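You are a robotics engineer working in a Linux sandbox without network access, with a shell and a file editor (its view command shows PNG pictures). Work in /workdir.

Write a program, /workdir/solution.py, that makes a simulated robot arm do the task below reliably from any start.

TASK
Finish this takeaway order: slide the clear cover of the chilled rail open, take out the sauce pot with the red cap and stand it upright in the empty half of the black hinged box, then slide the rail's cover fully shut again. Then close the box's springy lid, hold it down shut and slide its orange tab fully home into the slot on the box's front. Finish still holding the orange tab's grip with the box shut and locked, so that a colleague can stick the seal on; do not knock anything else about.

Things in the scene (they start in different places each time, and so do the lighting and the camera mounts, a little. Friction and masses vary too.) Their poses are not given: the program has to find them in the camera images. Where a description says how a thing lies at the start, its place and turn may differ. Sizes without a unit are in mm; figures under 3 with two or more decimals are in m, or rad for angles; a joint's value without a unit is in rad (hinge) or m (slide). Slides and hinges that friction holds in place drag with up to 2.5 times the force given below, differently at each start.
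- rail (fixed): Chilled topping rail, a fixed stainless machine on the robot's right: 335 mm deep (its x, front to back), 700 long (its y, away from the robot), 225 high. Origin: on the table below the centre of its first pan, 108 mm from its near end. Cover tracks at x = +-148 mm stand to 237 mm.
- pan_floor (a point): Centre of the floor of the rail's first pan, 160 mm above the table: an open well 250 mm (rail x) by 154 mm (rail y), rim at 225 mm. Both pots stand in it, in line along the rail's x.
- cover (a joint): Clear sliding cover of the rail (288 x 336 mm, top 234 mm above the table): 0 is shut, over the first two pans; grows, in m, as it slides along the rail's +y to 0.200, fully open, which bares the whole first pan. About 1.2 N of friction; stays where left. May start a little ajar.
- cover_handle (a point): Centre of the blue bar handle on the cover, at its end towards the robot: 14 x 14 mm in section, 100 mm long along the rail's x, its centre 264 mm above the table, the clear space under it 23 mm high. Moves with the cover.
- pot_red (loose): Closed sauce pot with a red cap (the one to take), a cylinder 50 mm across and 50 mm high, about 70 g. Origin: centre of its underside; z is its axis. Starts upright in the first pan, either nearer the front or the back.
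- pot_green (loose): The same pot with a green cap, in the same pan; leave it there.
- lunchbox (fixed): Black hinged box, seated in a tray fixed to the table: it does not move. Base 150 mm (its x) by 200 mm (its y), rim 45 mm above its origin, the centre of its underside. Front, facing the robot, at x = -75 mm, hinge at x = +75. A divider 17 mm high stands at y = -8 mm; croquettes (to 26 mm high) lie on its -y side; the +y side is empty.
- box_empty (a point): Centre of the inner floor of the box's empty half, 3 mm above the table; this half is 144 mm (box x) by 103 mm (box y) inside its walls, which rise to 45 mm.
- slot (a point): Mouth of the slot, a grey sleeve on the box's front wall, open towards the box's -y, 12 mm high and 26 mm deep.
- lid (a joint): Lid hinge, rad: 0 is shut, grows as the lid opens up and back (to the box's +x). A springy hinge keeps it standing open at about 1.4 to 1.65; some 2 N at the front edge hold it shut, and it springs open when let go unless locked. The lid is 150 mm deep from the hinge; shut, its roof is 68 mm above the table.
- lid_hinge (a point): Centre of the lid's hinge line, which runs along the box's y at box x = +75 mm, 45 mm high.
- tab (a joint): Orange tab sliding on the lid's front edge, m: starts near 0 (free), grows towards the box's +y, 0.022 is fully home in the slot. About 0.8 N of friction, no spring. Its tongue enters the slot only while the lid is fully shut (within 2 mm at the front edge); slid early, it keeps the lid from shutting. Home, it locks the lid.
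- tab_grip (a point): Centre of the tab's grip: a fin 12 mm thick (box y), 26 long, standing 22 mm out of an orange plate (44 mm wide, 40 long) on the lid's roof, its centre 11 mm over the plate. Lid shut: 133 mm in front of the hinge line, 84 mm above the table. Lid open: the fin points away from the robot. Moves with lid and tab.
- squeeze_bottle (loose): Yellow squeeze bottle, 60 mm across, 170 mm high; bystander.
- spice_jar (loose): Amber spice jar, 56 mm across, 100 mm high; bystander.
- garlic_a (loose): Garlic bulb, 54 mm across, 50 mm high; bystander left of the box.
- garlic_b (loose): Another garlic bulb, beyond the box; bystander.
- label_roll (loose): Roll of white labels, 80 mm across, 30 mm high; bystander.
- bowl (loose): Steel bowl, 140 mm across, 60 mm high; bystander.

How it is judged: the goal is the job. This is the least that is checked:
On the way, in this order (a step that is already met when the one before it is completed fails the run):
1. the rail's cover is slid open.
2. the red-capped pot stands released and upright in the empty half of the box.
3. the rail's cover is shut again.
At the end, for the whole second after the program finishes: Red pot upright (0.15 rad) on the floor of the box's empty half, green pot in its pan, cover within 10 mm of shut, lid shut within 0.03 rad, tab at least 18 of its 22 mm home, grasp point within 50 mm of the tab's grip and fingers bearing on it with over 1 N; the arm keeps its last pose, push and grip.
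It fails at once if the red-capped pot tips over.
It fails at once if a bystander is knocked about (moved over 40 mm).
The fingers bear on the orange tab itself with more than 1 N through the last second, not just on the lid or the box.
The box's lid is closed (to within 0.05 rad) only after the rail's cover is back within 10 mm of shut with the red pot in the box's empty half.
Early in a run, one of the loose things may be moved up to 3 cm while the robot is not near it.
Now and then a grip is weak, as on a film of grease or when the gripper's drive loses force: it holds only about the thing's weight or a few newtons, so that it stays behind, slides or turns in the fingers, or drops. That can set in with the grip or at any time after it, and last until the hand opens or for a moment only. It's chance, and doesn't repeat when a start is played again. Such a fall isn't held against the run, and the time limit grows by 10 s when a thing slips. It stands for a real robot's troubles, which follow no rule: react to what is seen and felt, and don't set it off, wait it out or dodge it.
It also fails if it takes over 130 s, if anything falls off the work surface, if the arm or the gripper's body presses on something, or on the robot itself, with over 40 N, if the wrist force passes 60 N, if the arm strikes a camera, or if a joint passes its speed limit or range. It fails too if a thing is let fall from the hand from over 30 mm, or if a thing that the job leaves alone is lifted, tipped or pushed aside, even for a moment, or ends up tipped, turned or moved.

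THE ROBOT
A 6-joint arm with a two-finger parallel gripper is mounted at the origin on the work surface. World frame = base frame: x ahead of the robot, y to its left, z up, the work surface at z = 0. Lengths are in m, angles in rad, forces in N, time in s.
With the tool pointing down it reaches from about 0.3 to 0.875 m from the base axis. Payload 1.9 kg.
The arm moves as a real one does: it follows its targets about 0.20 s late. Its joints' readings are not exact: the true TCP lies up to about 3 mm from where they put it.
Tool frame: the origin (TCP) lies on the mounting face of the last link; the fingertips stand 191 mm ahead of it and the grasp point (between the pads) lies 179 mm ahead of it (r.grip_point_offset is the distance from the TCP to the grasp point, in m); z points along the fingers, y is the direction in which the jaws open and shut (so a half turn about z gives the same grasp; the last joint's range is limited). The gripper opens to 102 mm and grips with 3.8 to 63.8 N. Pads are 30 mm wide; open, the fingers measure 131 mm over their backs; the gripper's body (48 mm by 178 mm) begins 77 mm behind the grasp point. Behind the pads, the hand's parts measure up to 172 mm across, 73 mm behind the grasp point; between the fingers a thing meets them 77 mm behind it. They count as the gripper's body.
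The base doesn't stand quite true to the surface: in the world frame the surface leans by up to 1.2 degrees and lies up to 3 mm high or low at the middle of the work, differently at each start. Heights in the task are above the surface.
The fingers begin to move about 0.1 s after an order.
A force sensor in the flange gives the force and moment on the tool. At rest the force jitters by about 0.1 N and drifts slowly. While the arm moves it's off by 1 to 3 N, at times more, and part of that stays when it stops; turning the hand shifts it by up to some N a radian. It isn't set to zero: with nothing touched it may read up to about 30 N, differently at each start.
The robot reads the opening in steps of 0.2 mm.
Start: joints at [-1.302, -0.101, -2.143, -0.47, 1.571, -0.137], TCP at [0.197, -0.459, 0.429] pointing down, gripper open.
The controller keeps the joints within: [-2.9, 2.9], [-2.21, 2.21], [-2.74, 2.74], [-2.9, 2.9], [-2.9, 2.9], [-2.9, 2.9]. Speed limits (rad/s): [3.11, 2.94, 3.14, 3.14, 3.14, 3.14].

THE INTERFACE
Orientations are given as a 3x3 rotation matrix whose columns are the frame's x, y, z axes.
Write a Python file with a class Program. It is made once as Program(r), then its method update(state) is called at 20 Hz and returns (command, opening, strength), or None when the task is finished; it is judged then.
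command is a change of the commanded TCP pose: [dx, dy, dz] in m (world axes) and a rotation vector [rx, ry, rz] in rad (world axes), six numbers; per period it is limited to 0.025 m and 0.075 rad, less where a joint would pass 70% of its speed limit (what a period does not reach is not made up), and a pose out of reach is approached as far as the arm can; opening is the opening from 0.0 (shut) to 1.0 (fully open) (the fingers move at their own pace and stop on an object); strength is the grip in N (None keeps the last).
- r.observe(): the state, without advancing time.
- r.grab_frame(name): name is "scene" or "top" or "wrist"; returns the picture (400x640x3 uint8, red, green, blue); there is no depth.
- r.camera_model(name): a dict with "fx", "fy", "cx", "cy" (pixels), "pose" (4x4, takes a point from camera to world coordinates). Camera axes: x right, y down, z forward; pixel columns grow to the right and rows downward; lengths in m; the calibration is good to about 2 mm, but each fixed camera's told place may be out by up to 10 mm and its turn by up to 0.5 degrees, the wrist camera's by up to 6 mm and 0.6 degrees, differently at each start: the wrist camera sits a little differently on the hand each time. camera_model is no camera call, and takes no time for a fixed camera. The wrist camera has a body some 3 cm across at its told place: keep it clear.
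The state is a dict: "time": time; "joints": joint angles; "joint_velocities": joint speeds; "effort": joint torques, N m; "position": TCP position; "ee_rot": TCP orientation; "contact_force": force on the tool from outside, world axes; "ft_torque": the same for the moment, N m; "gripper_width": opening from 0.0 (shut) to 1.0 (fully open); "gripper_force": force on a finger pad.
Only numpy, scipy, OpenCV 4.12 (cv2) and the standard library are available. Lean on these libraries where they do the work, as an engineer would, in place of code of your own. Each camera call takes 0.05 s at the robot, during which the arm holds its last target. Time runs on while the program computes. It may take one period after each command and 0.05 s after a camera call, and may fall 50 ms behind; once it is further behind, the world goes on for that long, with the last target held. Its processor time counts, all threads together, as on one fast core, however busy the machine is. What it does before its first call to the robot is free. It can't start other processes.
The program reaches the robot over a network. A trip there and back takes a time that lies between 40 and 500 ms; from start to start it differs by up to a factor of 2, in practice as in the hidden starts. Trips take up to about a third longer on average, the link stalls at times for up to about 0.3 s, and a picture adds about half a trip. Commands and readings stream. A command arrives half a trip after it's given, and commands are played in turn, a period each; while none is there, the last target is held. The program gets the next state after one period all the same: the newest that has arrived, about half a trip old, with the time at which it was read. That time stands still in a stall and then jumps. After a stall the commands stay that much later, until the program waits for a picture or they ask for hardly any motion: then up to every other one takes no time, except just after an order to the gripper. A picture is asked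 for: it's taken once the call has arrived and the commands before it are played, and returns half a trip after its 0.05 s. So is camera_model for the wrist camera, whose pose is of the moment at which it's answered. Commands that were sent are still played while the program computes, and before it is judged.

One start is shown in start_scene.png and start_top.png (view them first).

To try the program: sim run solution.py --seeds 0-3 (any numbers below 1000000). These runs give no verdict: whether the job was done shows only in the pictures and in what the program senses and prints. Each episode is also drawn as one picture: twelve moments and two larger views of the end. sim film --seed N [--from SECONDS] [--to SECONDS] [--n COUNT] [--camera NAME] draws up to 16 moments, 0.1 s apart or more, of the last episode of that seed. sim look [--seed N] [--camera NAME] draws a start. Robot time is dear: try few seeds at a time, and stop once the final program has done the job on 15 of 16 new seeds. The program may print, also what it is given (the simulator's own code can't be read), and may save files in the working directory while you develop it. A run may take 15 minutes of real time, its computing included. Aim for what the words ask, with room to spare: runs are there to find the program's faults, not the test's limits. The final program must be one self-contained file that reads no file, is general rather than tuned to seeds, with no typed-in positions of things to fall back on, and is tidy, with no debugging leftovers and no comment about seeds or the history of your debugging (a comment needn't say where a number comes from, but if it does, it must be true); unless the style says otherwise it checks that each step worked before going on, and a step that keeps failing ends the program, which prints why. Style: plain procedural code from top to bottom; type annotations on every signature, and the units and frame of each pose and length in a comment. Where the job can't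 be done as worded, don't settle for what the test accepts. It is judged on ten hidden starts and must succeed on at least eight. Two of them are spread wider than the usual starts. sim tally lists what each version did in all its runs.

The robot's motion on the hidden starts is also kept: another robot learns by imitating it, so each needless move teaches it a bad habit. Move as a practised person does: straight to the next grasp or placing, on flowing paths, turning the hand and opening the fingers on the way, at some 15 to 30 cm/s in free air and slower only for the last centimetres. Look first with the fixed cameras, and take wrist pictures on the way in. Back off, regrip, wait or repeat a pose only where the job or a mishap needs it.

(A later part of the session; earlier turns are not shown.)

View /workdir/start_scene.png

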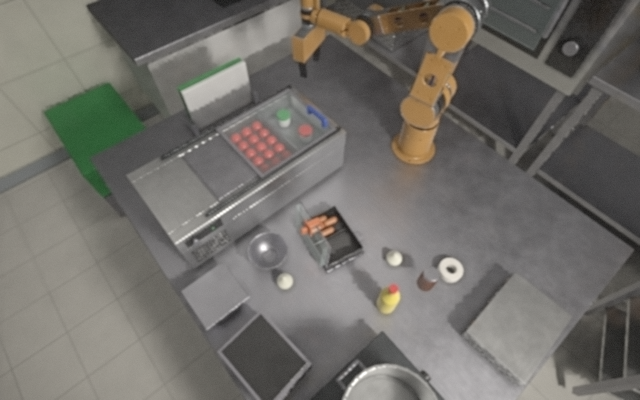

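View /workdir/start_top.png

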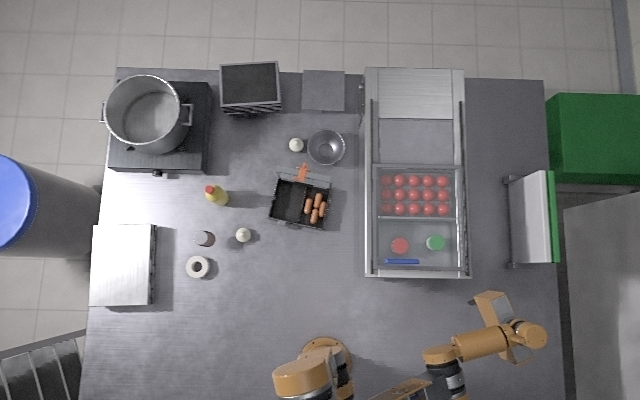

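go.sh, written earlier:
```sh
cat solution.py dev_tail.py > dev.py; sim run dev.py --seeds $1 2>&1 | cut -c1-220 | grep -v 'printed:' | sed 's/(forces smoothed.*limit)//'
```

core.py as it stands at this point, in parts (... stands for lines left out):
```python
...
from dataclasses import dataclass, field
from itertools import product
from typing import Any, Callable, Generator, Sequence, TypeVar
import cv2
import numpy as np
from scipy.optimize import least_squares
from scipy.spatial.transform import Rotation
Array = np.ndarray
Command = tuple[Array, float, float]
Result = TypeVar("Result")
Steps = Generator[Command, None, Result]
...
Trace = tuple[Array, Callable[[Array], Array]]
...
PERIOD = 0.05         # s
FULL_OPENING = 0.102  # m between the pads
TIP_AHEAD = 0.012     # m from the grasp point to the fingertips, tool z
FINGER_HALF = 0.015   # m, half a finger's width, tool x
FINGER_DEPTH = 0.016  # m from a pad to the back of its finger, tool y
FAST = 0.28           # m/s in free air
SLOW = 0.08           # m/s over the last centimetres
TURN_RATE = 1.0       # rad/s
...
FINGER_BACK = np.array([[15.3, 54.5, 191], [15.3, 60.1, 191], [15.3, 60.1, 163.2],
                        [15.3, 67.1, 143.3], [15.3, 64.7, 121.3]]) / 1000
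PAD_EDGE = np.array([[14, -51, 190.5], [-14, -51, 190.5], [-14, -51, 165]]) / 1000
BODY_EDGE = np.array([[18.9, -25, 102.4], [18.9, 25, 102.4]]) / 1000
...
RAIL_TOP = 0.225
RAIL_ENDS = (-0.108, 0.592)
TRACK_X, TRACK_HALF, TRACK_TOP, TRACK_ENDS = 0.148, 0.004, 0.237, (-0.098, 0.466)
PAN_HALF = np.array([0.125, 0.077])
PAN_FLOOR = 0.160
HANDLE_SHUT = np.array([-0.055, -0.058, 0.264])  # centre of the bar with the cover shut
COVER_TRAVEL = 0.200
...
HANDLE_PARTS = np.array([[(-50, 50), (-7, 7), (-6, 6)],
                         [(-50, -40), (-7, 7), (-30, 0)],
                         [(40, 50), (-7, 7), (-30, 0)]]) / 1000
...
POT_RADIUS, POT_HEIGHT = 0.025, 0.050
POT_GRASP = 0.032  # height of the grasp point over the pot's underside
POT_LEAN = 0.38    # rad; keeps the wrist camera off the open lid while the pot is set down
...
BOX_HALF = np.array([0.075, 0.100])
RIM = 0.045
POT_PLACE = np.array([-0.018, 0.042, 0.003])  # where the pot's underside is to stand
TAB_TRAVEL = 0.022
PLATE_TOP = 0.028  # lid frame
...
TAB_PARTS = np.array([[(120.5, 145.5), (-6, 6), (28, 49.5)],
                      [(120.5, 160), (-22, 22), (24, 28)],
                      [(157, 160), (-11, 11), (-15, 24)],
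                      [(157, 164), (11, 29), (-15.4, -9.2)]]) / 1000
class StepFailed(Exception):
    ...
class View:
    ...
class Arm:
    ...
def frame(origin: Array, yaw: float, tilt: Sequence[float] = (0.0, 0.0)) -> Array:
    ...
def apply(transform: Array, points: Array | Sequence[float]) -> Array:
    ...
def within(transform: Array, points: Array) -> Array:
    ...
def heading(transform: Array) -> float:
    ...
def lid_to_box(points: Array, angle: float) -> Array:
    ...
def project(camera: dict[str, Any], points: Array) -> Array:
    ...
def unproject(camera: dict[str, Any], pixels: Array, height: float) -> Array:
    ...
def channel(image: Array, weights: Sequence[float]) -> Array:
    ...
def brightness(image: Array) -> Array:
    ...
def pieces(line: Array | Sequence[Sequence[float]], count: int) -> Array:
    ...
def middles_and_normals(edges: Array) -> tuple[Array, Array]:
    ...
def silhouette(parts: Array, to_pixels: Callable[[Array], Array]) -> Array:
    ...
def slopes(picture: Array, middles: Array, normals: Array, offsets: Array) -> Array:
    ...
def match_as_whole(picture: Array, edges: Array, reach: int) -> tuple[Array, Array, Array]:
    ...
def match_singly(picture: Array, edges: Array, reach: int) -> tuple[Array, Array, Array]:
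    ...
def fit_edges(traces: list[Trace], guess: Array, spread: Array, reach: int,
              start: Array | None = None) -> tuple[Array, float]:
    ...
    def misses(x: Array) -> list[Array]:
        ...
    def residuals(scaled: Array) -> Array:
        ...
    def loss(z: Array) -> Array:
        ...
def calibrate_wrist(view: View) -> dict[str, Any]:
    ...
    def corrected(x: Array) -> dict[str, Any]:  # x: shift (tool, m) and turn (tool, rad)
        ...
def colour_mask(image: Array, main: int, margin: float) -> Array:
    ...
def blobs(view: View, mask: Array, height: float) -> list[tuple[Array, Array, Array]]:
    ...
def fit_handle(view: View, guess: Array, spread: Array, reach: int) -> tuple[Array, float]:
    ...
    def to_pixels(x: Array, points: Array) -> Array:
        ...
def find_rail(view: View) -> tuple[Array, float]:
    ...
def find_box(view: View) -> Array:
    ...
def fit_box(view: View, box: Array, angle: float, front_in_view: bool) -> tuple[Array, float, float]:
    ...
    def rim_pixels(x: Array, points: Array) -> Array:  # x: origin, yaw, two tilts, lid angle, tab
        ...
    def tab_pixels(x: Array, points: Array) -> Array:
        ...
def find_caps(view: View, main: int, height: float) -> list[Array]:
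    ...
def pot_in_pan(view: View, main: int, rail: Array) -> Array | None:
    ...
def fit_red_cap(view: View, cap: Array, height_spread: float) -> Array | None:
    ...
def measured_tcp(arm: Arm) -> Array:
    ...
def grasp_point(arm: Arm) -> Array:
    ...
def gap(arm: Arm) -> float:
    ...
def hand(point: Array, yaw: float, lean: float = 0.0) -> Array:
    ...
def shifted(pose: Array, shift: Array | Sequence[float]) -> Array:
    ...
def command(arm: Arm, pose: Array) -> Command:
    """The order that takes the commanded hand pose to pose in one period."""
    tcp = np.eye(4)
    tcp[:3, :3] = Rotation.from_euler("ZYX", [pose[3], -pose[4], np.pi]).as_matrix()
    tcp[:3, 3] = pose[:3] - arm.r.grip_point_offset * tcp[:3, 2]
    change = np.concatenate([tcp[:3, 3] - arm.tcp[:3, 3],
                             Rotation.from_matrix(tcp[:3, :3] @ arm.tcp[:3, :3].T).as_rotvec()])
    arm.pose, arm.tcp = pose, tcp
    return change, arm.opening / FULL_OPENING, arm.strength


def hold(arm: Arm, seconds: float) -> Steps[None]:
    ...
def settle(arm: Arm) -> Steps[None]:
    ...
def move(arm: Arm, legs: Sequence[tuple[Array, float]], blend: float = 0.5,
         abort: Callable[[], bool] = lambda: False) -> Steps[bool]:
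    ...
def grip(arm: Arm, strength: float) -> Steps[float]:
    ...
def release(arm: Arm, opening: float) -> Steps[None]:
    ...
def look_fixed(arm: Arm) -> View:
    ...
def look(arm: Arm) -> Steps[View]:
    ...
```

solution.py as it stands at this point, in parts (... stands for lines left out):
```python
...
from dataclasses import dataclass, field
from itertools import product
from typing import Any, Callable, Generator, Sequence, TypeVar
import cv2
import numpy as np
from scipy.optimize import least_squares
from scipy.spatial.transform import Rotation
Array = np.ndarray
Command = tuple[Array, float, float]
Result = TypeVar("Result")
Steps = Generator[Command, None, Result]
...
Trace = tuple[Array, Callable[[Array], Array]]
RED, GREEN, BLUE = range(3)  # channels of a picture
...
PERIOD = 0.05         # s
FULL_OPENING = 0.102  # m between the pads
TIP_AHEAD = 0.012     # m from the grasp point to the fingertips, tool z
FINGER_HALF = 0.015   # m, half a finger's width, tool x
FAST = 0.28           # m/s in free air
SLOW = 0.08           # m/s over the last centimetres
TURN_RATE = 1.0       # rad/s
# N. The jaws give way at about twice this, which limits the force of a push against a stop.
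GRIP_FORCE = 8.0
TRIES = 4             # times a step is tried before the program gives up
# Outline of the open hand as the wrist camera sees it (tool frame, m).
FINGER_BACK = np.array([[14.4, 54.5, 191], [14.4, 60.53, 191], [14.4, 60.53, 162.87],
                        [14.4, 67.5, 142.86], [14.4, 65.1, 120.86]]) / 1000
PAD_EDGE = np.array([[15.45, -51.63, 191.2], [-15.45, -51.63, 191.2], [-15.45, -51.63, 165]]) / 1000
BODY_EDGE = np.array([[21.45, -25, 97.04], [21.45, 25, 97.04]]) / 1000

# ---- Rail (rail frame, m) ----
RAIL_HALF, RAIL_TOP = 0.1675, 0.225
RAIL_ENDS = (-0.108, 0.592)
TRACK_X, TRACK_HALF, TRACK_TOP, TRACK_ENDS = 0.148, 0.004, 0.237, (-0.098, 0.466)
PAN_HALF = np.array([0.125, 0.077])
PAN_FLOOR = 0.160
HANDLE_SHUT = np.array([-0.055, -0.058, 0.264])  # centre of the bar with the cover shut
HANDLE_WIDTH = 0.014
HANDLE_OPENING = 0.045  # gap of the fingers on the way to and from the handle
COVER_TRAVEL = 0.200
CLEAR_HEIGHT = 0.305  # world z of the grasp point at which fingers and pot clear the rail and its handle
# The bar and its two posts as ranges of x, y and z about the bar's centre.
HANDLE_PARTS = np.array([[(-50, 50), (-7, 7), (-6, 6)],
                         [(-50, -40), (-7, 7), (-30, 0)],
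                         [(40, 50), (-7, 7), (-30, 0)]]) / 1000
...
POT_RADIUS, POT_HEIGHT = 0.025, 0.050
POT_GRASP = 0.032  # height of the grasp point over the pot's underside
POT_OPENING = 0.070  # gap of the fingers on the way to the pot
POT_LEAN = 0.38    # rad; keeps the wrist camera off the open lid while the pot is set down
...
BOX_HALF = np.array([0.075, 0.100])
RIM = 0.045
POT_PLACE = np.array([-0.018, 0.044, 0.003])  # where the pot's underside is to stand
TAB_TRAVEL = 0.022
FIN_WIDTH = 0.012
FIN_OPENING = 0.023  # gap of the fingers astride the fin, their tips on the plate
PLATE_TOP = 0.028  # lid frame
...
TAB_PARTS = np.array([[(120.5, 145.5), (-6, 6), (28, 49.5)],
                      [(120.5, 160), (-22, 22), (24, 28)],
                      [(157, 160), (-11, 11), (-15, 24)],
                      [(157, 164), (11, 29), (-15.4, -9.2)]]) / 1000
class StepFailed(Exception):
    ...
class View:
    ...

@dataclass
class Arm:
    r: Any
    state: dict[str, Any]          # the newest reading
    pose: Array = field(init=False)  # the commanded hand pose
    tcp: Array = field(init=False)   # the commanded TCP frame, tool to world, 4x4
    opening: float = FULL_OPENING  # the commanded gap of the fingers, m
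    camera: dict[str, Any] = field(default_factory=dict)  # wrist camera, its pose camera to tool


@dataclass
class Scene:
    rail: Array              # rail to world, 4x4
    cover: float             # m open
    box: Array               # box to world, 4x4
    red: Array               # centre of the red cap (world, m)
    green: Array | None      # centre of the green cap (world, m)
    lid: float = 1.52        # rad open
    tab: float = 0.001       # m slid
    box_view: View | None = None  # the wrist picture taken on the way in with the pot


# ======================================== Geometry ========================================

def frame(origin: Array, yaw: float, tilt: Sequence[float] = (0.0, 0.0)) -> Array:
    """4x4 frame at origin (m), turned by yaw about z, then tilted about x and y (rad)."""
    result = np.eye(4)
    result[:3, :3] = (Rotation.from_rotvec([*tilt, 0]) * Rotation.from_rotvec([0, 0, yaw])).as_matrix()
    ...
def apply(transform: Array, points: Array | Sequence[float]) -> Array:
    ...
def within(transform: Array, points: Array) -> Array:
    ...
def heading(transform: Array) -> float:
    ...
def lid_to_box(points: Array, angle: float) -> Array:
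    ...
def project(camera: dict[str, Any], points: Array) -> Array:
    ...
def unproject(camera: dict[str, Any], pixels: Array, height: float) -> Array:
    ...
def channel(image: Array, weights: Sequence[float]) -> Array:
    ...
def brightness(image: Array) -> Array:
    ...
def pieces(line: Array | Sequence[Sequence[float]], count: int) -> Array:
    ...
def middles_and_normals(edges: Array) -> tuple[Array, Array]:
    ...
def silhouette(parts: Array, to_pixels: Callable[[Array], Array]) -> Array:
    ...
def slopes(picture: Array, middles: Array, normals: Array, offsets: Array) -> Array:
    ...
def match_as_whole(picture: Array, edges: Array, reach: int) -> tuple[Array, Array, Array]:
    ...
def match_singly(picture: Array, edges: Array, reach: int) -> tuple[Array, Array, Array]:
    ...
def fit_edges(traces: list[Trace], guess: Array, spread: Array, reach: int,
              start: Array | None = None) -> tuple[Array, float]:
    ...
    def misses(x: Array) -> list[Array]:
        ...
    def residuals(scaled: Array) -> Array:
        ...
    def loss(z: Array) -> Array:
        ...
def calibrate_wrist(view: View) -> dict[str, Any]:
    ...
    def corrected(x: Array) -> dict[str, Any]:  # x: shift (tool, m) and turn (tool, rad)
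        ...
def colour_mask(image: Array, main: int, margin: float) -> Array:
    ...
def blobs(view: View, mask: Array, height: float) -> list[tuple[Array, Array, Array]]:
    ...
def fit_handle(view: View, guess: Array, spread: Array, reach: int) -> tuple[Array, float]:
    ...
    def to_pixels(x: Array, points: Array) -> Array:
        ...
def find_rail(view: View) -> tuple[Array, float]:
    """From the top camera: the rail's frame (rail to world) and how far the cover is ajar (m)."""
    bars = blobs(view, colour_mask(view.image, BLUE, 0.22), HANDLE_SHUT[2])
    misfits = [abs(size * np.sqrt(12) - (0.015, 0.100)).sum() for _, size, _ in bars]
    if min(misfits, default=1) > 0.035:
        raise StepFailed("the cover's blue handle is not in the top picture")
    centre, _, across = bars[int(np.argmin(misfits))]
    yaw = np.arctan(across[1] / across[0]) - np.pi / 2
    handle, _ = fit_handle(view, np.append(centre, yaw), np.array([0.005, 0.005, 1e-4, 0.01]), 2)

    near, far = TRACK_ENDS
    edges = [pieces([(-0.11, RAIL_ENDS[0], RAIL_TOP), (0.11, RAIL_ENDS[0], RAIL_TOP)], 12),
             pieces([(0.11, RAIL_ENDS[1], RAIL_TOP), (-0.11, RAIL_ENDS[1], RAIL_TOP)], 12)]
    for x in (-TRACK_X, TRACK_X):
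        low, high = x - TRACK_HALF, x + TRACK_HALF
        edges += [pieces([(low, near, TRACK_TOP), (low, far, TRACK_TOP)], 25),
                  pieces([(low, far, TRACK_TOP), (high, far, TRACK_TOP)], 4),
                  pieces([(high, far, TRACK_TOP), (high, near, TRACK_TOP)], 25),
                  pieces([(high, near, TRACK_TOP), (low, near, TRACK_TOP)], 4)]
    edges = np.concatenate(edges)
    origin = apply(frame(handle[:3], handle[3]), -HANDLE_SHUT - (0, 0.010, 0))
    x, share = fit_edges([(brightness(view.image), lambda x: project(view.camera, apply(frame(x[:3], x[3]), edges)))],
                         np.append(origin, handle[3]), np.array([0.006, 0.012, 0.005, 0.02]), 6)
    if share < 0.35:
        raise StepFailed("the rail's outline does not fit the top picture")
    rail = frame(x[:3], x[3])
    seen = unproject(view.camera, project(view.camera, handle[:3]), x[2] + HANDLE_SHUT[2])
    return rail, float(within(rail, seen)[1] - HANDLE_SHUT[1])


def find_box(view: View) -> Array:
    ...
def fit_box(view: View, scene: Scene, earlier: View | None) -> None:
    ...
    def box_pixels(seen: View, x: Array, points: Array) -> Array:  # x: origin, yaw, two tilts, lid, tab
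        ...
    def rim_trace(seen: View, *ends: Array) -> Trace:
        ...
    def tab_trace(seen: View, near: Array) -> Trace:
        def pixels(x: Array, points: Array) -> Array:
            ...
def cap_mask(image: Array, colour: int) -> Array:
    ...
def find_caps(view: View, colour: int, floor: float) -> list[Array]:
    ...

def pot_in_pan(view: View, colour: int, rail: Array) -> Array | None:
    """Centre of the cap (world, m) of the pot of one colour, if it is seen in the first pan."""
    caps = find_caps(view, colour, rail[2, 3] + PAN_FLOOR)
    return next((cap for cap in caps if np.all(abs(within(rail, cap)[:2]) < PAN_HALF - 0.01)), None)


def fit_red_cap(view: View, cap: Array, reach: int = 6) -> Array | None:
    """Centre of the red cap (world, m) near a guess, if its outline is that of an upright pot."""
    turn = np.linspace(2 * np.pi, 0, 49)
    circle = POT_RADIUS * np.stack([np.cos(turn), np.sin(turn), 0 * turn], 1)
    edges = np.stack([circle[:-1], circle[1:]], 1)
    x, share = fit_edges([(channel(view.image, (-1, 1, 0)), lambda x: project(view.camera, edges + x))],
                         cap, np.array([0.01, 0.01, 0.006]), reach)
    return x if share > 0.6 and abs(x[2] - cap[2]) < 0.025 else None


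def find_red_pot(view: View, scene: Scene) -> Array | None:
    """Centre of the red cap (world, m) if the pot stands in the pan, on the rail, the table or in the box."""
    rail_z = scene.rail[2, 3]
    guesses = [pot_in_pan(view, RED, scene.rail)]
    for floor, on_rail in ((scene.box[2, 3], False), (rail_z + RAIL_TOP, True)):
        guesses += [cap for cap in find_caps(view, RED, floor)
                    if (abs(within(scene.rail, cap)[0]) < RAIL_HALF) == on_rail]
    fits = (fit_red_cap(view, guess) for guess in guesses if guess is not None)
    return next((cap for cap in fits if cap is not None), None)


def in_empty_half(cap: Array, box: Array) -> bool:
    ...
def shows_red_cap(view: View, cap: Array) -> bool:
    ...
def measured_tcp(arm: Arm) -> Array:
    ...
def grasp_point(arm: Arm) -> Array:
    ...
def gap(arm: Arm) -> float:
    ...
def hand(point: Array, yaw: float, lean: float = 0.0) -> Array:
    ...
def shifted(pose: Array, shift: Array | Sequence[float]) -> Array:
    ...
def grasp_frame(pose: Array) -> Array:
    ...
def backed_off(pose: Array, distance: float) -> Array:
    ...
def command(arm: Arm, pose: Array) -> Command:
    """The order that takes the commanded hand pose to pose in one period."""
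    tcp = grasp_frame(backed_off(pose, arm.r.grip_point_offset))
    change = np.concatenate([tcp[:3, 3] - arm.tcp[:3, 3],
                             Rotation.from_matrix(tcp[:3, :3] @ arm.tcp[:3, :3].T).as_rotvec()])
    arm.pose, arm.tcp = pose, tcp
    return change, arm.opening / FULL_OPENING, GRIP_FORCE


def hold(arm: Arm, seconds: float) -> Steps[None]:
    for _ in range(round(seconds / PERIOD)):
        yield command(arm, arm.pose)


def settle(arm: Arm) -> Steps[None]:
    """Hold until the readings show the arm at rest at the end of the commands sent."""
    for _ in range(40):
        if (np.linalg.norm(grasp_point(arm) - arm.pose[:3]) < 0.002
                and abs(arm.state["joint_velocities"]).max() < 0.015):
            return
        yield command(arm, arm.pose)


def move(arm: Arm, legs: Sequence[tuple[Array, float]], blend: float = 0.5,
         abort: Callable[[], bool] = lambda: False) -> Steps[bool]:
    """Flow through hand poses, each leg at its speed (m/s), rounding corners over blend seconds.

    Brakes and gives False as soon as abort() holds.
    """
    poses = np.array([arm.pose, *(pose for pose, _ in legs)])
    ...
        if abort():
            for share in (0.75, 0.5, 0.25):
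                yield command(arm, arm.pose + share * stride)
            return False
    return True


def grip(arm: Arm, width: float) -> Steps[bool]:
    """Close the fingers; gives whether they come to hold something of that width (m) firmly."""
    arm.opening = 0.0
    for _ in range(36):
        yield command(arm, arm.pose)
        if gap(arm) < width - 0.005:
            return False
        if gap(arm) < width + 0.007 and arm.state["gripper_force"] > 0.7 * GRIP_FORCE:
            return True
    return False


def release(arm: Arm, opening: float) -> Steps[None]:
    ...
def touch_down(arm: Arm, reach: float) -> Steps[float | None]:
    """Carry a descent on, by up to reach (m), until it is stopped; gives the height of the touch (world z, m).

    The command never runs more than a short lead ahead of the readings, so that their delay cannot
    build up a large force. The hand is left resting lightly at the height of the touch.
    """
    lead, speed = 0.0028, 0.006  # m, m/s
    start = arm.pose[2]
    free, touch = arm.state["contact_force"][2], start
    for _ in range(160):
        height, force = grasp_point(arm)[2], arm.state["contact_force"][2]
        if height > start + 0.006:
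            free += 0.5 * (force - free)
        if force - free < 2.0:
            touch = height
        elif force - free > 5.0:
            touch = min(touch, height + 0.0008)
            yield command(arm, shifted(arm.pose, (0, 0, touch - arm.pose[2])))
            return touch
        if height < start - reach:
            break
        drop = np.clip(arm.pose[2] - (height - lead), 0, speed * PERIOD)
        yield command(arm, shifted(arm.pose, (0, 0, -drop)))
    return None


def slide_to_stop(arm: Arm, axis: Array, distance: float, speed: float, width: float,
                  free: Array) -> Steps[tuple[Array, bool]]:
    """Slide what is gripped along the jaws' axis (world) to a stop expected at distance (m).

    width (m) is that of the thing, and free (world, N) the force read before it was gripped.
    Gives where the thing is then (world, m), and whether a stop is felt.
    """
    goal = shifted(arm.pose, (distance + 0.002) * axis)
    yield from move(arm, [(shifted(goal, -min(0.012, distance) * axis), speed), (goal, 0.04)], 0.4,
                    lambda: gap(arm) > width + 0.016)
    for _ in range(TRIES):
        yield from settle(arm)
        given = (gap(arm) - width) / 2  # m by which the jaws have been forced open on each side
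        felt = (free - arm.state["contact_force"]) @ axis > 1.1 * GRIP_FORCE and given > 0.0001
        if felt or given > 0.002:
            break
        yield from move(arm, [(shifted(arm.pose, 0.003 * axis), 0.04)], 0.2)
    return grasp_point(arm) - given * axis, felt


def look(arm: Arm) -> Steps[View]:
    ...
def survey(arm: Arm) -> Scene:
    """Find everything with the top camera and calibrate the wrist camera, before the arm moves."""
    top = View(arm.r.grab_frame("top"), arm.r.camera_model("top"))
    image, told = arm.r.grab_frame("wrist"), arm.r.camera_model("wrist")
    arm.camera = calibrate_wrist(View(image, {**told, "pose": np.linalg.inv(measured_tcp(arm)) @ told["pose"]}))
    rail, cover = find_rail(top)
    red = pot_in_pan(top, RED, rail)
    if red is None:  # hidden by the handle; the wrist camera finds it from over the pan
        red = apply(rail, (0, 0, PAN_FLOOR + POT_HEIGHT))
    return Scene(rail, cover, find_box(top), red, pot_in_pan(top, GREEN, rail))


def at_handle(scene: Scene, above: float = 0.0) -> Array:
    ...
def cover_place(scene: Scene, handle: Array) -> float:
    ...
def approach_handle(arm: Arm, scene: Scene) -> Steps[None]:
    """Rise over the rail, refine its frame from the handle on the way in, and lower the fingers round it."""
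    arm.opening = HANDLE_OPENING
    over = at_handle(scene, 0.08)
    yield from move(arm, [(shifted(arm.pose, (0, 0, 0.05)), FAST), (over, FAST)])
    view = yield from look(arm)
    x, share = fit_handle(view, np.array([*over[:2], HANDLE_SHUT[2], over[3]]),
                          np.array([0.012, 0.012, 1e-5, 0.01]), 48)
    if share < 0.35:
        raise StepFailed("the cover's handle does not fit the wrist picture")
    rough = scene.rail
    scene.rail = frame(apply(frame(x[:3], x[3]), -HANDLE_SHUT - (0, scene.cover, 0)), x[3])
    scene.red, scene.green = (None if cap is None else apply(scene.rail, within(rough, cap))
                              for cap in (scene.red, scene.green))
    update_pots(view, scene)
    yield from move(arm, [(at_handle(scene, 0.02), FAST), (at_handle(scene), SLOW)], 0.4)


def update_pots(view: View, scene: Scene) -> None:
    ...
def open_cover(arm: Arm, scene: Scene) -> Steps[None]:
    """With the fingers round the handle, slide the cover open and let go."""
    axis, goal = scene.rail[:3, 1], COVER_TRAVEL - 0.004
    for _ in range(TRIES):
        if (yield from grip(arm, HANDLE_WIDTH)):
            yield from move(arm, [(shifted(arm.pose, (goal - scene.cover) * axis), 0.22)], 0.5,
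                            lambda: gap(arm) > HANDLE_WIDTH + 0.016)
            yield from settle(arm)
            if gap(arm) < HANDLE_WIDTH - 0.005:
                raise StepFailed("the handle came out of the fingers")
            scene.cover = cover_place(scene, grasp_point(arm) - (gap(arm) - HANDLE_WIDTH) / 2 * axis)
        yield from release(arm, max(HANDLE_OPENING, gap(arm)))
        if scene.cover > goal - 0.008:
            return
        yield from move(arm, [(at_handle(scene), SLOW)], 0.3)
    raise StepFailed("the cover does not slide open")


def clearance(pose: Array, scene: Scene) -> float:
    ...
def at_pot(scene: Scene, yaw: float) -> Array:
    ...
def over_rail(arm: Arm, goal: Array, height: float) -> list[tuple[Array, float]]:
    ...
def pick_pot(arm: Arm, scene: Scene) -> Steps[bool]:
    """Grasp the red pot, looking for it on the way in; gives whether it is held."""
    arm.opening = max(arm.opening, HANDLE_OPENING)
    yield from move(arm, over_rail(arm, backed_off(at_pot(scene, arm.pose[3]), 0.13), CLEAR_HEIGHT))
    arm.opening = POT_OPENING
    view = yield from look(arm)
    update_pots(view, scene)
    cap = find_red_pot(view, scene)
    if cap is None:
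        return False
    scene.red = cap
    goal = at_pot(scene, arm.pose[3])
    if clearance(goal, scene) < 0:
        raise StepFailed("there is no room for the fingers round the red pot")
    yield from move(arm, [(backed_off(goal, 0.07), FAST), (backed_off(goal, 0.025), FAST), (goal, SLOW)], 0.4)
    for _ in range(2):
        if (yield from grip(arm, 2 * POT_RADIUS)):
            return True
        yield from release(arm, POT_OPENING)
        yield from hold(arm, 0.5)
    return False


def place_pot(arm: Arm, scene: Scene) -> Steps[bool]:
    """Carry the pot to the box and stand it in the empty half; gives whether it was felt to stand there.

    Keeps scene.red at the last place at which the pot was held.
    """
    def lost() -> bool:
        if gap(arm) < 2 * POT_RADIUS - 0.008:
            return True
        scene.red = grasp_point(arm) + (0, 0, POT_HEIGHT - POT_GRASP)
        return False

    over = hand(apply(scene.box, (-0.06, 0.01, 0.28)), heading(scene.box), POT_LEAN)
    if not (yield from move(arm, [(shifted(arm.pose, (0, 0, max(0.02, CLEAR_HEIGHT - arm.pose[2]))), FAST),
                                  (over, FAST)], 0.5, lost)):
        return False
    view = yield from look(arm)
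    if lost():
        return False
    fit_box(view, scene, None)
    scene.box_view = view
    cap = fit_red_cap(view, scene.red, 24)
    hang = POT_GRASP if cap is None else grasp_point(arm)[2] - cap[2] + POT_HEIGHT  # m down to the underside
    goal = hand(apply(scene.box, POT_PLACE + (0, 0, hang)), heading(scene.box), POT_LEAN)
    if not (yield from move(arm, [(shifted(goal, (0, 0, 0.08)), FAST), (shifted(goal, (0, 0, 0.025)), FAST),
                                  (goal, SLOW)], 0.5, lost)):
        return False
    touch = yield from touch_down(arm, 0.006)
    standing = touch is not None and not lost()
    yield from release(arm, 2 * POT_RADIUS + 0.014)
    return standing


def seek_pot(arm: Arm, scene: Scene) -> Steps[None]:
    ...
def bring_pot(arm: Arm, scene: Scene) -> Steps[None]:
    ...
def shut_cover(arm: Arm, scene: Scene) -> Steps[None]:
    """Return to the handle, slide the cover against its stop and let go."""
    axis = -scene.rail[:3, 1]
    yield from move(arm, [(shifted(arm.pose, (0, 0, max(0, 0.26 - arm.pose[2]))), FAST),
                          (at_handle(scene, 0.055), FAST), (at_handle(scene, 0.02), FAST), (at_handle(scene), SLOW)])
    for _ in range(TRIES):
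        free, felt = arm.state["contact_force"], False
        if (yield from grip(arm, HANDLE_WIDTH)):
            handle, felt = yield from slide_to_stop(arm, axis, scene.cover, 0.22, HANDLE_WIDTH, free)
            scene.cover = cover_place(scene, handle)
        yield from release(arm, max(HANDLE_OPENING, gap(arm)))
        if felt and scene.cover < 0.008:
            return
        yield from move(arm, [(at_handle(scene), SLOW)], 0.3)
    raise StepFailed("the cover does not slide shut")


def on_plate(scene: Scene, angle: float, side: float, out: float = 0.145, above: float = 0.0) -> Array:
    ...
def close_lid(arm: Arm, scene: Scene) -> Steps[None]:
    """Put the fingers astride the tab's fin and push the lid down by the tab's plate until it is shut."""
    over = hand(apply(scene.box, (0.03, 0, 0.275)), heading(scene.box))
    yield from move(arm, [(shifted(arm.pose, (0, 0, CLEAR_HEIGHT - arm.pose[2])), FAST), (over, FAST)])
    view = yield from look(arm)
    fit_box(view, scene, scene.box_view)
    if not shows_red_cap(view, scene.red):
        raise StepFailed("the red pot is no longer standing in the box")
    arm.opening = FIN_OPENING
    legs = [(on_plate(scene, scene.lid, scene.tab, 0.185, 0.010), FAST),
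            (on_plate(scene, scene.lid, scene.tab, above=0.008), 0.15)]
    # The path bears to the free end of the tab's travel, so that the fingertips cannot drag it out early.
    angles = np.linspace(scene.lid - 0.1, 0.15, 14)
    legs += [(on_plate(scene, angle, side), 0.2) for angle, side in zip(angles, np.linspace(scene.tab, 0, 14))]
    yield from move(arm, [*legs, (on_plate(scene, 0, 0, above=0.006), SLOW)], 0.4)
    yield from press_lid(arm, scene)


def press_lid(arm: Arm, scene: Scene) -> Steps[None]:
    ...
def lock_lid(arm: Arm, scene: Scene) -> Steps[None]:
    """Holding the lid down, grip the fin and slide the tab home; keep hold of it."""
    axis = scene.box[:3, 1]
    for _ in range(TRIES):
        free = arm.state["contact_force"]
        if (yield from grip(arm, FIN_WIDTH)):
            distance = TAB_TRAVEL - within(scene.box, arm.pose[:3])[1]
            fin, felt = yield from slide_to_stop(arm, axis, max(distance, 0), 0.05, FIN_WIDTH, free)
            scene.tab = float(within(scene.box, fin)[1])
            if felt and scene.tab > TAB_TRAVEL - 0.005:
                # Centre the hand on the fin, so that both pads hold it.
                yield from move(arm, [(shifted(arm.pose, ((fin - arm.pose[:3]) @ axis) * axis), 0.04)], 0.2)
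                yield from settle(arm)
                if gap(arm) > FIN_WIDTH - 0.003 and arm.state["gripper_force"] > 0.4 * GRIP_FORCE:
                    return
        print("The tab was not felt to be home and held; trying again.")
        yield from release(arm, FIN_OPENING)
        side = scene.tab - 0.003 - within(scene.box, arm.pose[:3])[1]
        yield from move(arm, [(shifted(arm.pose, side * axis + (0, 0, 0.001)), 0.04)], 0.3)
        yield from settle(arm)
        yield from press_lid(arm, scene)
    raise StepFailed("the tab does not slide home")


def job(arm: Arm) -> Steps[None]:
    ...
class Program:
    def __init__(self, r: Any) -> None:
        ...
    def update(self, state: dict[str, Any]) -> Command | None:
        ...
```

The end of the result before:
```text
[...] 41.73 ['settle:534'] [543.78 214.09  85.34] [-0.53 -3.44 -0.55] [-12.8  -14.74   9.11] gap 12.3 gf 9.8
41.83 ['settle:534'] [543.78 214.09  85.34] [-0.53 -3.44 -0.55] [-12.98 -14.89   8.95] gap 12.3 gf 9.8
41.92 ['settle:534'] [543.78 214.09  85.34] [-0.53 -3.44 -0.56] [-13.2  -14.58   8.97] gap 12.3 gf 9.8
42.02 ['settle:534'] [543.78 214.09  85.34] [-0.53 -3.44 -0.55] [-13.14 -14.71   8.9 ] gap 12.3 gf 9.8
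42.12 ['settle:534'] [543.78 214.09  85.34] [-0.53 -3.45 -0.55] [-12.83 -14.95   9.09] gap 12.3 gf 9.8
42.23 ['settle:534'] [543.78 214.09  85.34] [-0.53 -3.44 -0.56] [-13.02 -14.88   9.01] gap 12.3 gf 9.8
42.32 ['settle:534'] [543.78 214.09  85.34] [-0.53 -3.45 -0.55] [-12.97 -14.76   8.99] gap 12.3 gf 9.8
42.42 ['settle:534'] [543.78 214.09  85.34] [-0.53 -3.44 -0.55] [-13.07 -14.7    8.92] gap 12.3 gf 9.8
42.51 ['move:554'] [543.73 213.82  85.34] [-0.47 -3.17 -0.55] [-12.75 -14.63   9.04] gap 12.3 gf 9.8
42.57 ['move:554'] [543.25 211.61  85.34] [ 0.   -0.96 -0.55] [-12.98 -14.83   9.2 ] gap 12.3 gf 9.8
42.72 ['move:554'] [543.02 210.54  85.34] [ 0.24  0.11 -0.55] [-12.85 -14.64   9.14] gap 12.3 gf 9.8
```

```bash
cd /workdir; cat > ed.py <<'E'
s=open('solution.py').read()
def rep(a,b,n=1):
    global s
    assert s.count(a)==n,(s.count(a),a)
    s=s.replace(a,b)
def between(a,b,new):
    global s
    i=s.index(a);j=s.index(b,i);s=s[:i]+new+s[j:]
def done(): open('solution.py','w').write(s)
E
python3 - <<'E'
from ed import *
rep('''# N. The jaws give way at about twice this, which limits the force of a push against a stop.
GRIP_FORCE = 8.0
''','''# Grips, N. The jaws give way at about twice the grip, which limits the force of a push against a stop.
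SLIDE_GRIP, POT_GRIP = 6.0, 9.0
''')
rep("arm.opening / FULL_OPENING, GRIP_FORCE","arm.opening / FULL_OPENING, arm.strength")
rep("of the fingers, m\n","of the fingers, m\n    strength: float = SLIDE_GRIP   # the commanded grip, N\n")
rep("-0.055, -0.058, 0.264","-0.055, -0.063, 0.264")
rep("-HANDLE_SHUT - (0, 0.010, 0)","-HANDLE_SHUT - (0, 0.015, 0)")
between("def settle(","def move(",'''def settle(arm: Arm) -> Steps[None]:
    """Hold until the readings show the arm at rest; under load it rests a little short of its command."""
    for tick in range(40):
        short = np.linalg.norm(grasp_point(arm) - arm.pose[:3])
        played = short < 0.002 or (tick * PERIOD > 0.8 and short < 0.008)
        if played and abs(arm.state["joint_velocities"]).max() < 0.01:
            return
        yield command(arm, arm.pose)


''')
rep('''def grip(arm: Arm, width: float) -> Steps[bool]:
    """Close the fingers; gives whether they come to hold something of that width (m) firmly."""
    arm.opening = 0.0
''','''def grip(arm: Arm, width: float, strength: float) -> Steps[bool]:
    """Close the fingers with a strength (N); gives whether they come to hold a thing of that width (m)."""
    arm.opening, arm.strength = 0.0, strength
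''')
rep("> 0.7 * GRIP_FORCE","> 0.7 * strength")
rep("grip(arm, HANDLE_WIDTH)","grip(arm, HANDLE_WIDTH, SLIDE_GRIP)",2)
rep("grip(arm, FIN_WIDTH)","grip(arm, FIN_WIDTH, SLIDE_GRIP)")
rep("grip(arm, 2 * POT_RADIUS)","grip(arm, 2 * POT_RADIUS, POT_GRIP)")
between("    lead, speed = 0.0028","        if height < start - reach",'''    lead, speed = 0.003, 0.008  # m, m/s
    start, free = arm.pose[2], arm.state["contact_force"][2]
    for _ in range(160):
        height, force = grasp_point(arm)[2], arm.state["contact_force"][2]
        if height > start + 0.006:
            free += 0.5 * (force - free)
        if force - free > 5.5:
            touch = height + 0.0004
            yield command(arm, shifted(arm.pose, (0, 0, touch - arm.pose[2])))
            return touch
''')
between("    goal = shifted(arm.pose, (distance + 0.002)","def look(",'''    goal = shifted(arm.pose, (distance + 0.005) * axis)
    yield from move(arm, [(shifted(goal, -min(0.015, distance) * axis), speed), (goal, 0.04)], 0.4,
                    lambda: gap(arm) > width + 0.016)
    for pushes_left in (2, 1, 0):
        yield from settle(arm)
        given = (gap(arm) - width) / 2  # m by which the jaws have been forced open on each side
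        felt = (free - arm.state["contact_force"]) @ axis > 1.3 * arm.strength
        if felt or given > 0.002 or not pushes_left:
            break
        yield from move(arm, [(shifted(arm.pose, 0.004 * axis), 0.04)], 0.2)
    return grasp_point(arm) - given * axis, felt


''')
rep('''def fit_red_cap(view: View, cap: Array, reach: int = 6) -> Array | None:
    """Centre of the red cap (world''','''def fit_cap(view: View, colour: int, cap: Array, reach: int = 6) -> Array | None:
    """Centre of a cap (world''')
rep('''    x, share = fit_edges([(channel(view.image, (-1, 1, 0)), lambda x: project(view.camera, edges + x))],
''','''    picture = channel(view.image, (-1, 1, 0) if colour == RED else (1, -1, 0))
    x, share = fit_edges([(picture, lambda x: project(view.camera, edges + x))],
''')
rep("fit_red_cap(view, guess)","fit_cap(view, RED, guess)")
rep("fit_red_cap(view, scene.red, 24)","fit_cap(view, RED, scene.red, 24)")
between("    x, share = fit_handle(view, np.array([*over","    if share < 0.35:",'''    x, share = fit_handle(view, np.array([*over[:2], rail_height(view, scene.rail) + HANDLE_SHUT[2], over[3]]),
                          np.array([0.012, 0.012, 1e-4, 0.01]), 48)
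''')
rep('''def find_red_pot(''','''def rail_height(view: View, rail: Array) -> float:
    """World z (m) of the rail's origin, from the size of the caps in a wrist picture; 0 if none is clear."""
    guesses = {colour: pot_in_pan(view, colour, rail) for colour in (RED, GREEN)}
    caps = [fit_cap(view, colour, guess) for colour, guess in guesses.items() if guess is not None]
    heights = [cap[2] - PAN_FLOOR - POT_HEIGHT for cap in caps if cap is not None]
    return float(np.clip(np.mean(heights), -0.012, 0.012)) if heights else 0.0


def find_red_pot(''')
rep('''    rail, cover = find_rail(top)
''','''    rail, cover = find_rail(top)
''')
rep("with the pot\n","with the pot\n    floor: Array | None = None    # the point of the box's floor that the pot was felt to touch (world, m)\n")
rep('''    standing = touch is not None and not lost()
''','''    standing = touch is not None and not lost()
    if standing and cap is not None:
        scene.floor = np.array([*goal[:2], touch - hang])
''')
rep('''    yield from move(arm, [(shifted(arm.pose, (0, 0, max(0, 0.26 - arm.pose[2]))), FAST),
                          (at_handle(scene, 0.055), FAST), (at_handle(scene, 0.02), FAST), (at_handle(scene), SLOW)])
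''','''    # Straight up off the pot, then slanting towards the rail while still in front of the lid.
    legs = [(shifted(arm.pose, (0, 0, 0.07)), FAST),
            (shifted(arm.pose, (0, 0, 0.26 - arm.pose[2]) - 0.06 * scene.box[:3, 1]), FAST)] if arm.pose[2] < 0.1 else []
    yield from move(arm, [*legs, (at_handle(scene, 0.055), FAST), (at_handle(scene, 0.02), FAST),
                          (at_handle(scene), SLOW)])
''')
rep('''    arm.opening = FIN_OPENING
    legs''','''    # The floor as felt gives the box's height better than the pictures, unless the pot slid in the fingers.
    error = np.inf if scene.floor is None else within(scene.box, scene.floor)[2] - POT_PLACE[2]
    margin = error + 0.003 if abs(error) < 0.005 else 0.006  # m over the shut lid at which feeling begins
    arm.opening = FIN_OPENING
    legs''')
between("    angles = np.linspace(scene.lid","    yield from press_lid(arm, scene)",'''    angles, sides = np.linspace((scene.lid - 0.1, scene.tab), (0.15, scene.tab - 0.002), 14).T
    legs += [(on_plate(scene, angle, side), 0.2) for angle, side in zip(angles, sides)]
    yield from move(arm, [*legs, (on_plate(scene, 0, sides[-1], above=margin), SLOW)], 0.4)
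''')
rep('''                yield from settle(arm)
                if gap(arm) > FIN_WIDTH - 0.003 and arm.state["gripper_force"] > 0.4 * GRIP_FORCE:''','''                yield from hold(arm, 0.7)
                if gap(arm) > FIN_WIDTH - 0.003 and arm.state["gripper_force"] > 0.4 * SLIDE_GRIP:''')
rep("goal = scene.rail[:3, 1], COVER_TRAVEL - 0.004","goal = scene.rail[:3, 1], COVER_TRAVEL - 0.003")
done()
E
cat >> dev_tail.py <<'E'
_fc=fit_cap
def fit_cap(v,c,g,reach=6):
    r=_fc(v,c,g,reach);print(' cap',c,None if r is None else r*1e3,'dz %.1f'%(0 if r is None else (r-g)[2]*1e3),_sh[-1]);return r
E
bash go.sh 3-6
```

```text
seed 3: ran (40.85 s, 0.68 s of it while the program computed)
  peaks : {'wrist_N': 23.59, 'joint_speed': 0.36}
    d/r1799218844_32888.pkl
     cap 0 [ 454.1 -472.4  205.3] dz -13.7 1.0
     cap 1 [ 460.3 -349.5  204.9] dz -14.0 0.94
     cover 17.5 -> 197.5 gap 14.3 [1.0, 1.0, 0.92, 1.0, 0.94, 0.57]
     cap 0 [ 452.9 -473.5  203. ] dz -2.1 1.0
     pick True [ 63.1 -11.4 207.9] yaw -0.00 clr 13.6 gap 49.9
     box [494.  255.7  -4.2] [ 4.9 -8.4] yaw -0.123 lid 1.538 tab 2.3 [0.95, 0.92, 0.93]
     cap 0 [427.6 261.6 296.3] dz -3.0 1.0
     touch 1.1 rel. start; 1.4s t=18.5
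     stop 2.3 past expected True gap 16.6 F 11.9
     box [491.7 255.9  -3.3] [-15.5 -13.1] yaw -0.125 lid 1.570 tab 2.8 [0.69, 0.9, 0.69]
     touch -2.3 rel. start; 2.3s t=33.4
     stop 1.4 past expected True gap 12.3 F 18.8
     end gap 12.1 gf 10.7 [ 5.3 -9.2 -5.5]
    Done: the box is shut and locked, and the tab is held.
seed 4: ran (37.47 s, 0.65 s of it while the program computed)
  peaks : {'wrist_N': 30.38, 'joint_speed': 0.49}
    d/r1799218844_36302.pkl
     cap 0 [ 468.1 -235.8  213.1] dz 10.7 0.62
     cap 1 [ 470.6 -350.2  217.7] dz 15.3 1.0
     cover 27.5 -> 195.8 gap 14.0 [1.0, 1.0, 0.86, 0.62, 1.0, 0.5]
     cap 0 [ 466.1 -236.1  216.8] dz 1.5 1.0
     pick True [-48.7 -12.6 211.5] yaw -0.00 clr 12.4 gap 49.9
     box [486.9 183.3   2.8] [20.6  0. ] yaw 0.281 lid 1.482 tab 2.7 [0.96, 0.88, 0.89]
     cap 0 [411.1 166.2 294.5] dz -4.4 0.96
     touch -0.5 rel. start; 1.6s t=16.6
     stop -0.3 past expected True gap 18.4 F 13.1
     box [483.8 182.2   2.4] [  8.4 -13.2] yaw 0.286 lid 1.520 tab 3.5 [0.66, 0.79, 0.63]
     touch -1.5 rel. start; 1.7s t=30.9
     stop 1.7 past expected True gap 12.1 F 10.2
     end gap 12.1 gf 7.3 [ 13.6  -0.7 -11.7]
    Done: the box is shut and locked, and the tab is held.
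seed 5: ran (38.28 s, 0.64 s of it while the program computed)
  peaks : {'wrist_N': 26.25, 'joint_speed': 0.41}
    d/r1799218844_33480.pkl
     cap 0 [ 498.4 -303.5  203.5] dz 7.7 0.88
     cap 1 [ 508.5 -416.4  204.2] dz 8.4 1.0
     cover 15.5 -> 197.5 gap 14.0 [1.0, 1.0, 0.74, 0.88, 1.0, 0.57]
     cap 0 [ 497.  -303.   204.1] dz 0.3 1.0
     pick True [-61.5  -3.7 210.3] yaw 0.00 clr 20.0 gap 49.9
     box [478.6 227.9  -1.5] [  1.5 -12.9] yaw -0.057 lid 1.555 tab 0.8 [0.84, 0.92, 0.84]
     cap 0 [413.  239.4 295.8] dz -2.7 1.0
     touch 4.0 rel. start; 0.5s t=17.9
     stop -0.3 past expected True gap 21.4 F 11.2
     box [475.5 228.1  -0.7] [-24. -21.] yaw -0.056 lid 1.598 tab 2.1 [0.7, 0.92, 0.66]
     touch -1.2 rel. start; 1.6s t=31.5
     stop 2.0 past expected True gap 12.3 F 16.9
     end gap 12.3 gf 14.5 [ 4.8 -9.7 -3.5]
    Done: the box is shut and locked, and the tab is held.
seed 6: ran (39.31 s, 0.63 s of it while the program computed)
  peaks : {'wrist_N': 18.19, 'joint_speed': 0.36}
    d/r1799218844_34482.pkl
     cap 0 [ 486.2 -392.4  212.6] dz -1.0 1.0
     cap 1 [ 471.6 -499.5  213.6] dz -0.1 1.0
     cover 5.6 -> 196.0 gap 14.0 [1.0, 1.0, 0.91, 1.0, 1.0, 0.61]
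     cap 0 [ 484.4 -392.6  212.2] dz -0.9 1.0
     pick True [ -9.1  -0.3 209.1] yaw 0.00 clr 24.7 gap 49.9
     box [509.2 259.6   3.3] [11.7 -6.4] yaw -0.263 lid 1.611 tab 2.0 [0.91, 0.96, 0.93]
     cap 0 [450.5 279.2 296.9] dz -2.3 1.0
     touch 0.6 rel. start; 1.5s t=17.3
     stop 0.8 past expected True gap 16.6 F 11.8
     box [509.5 259.2   1.5] [ 11.4 -20.5] yaw -0.257 lid 1.613 tab 3.2 [0.71, 0.91, 0.56]
     touch -2.2 rel. start; 1.9s t=32.4
     stop 1.0 past expected True gap 15.1 F 13.7
     end gap 12.3 gf 6.0 [ 8.4 -9.3 -9. ]
    Done: the box is shut and locked, and the tab is held.
seed 3 drawn, picture: /workdir/pics/film_24_3.png
seed 4 drawn, picture: /workdir/pics/film_24_4.png
seed 5 drawn, picture: /workdir/pics/film_24_5.png
seed 6 drawn, picture: /workdir/pics/film_24_6.png
4 run
```

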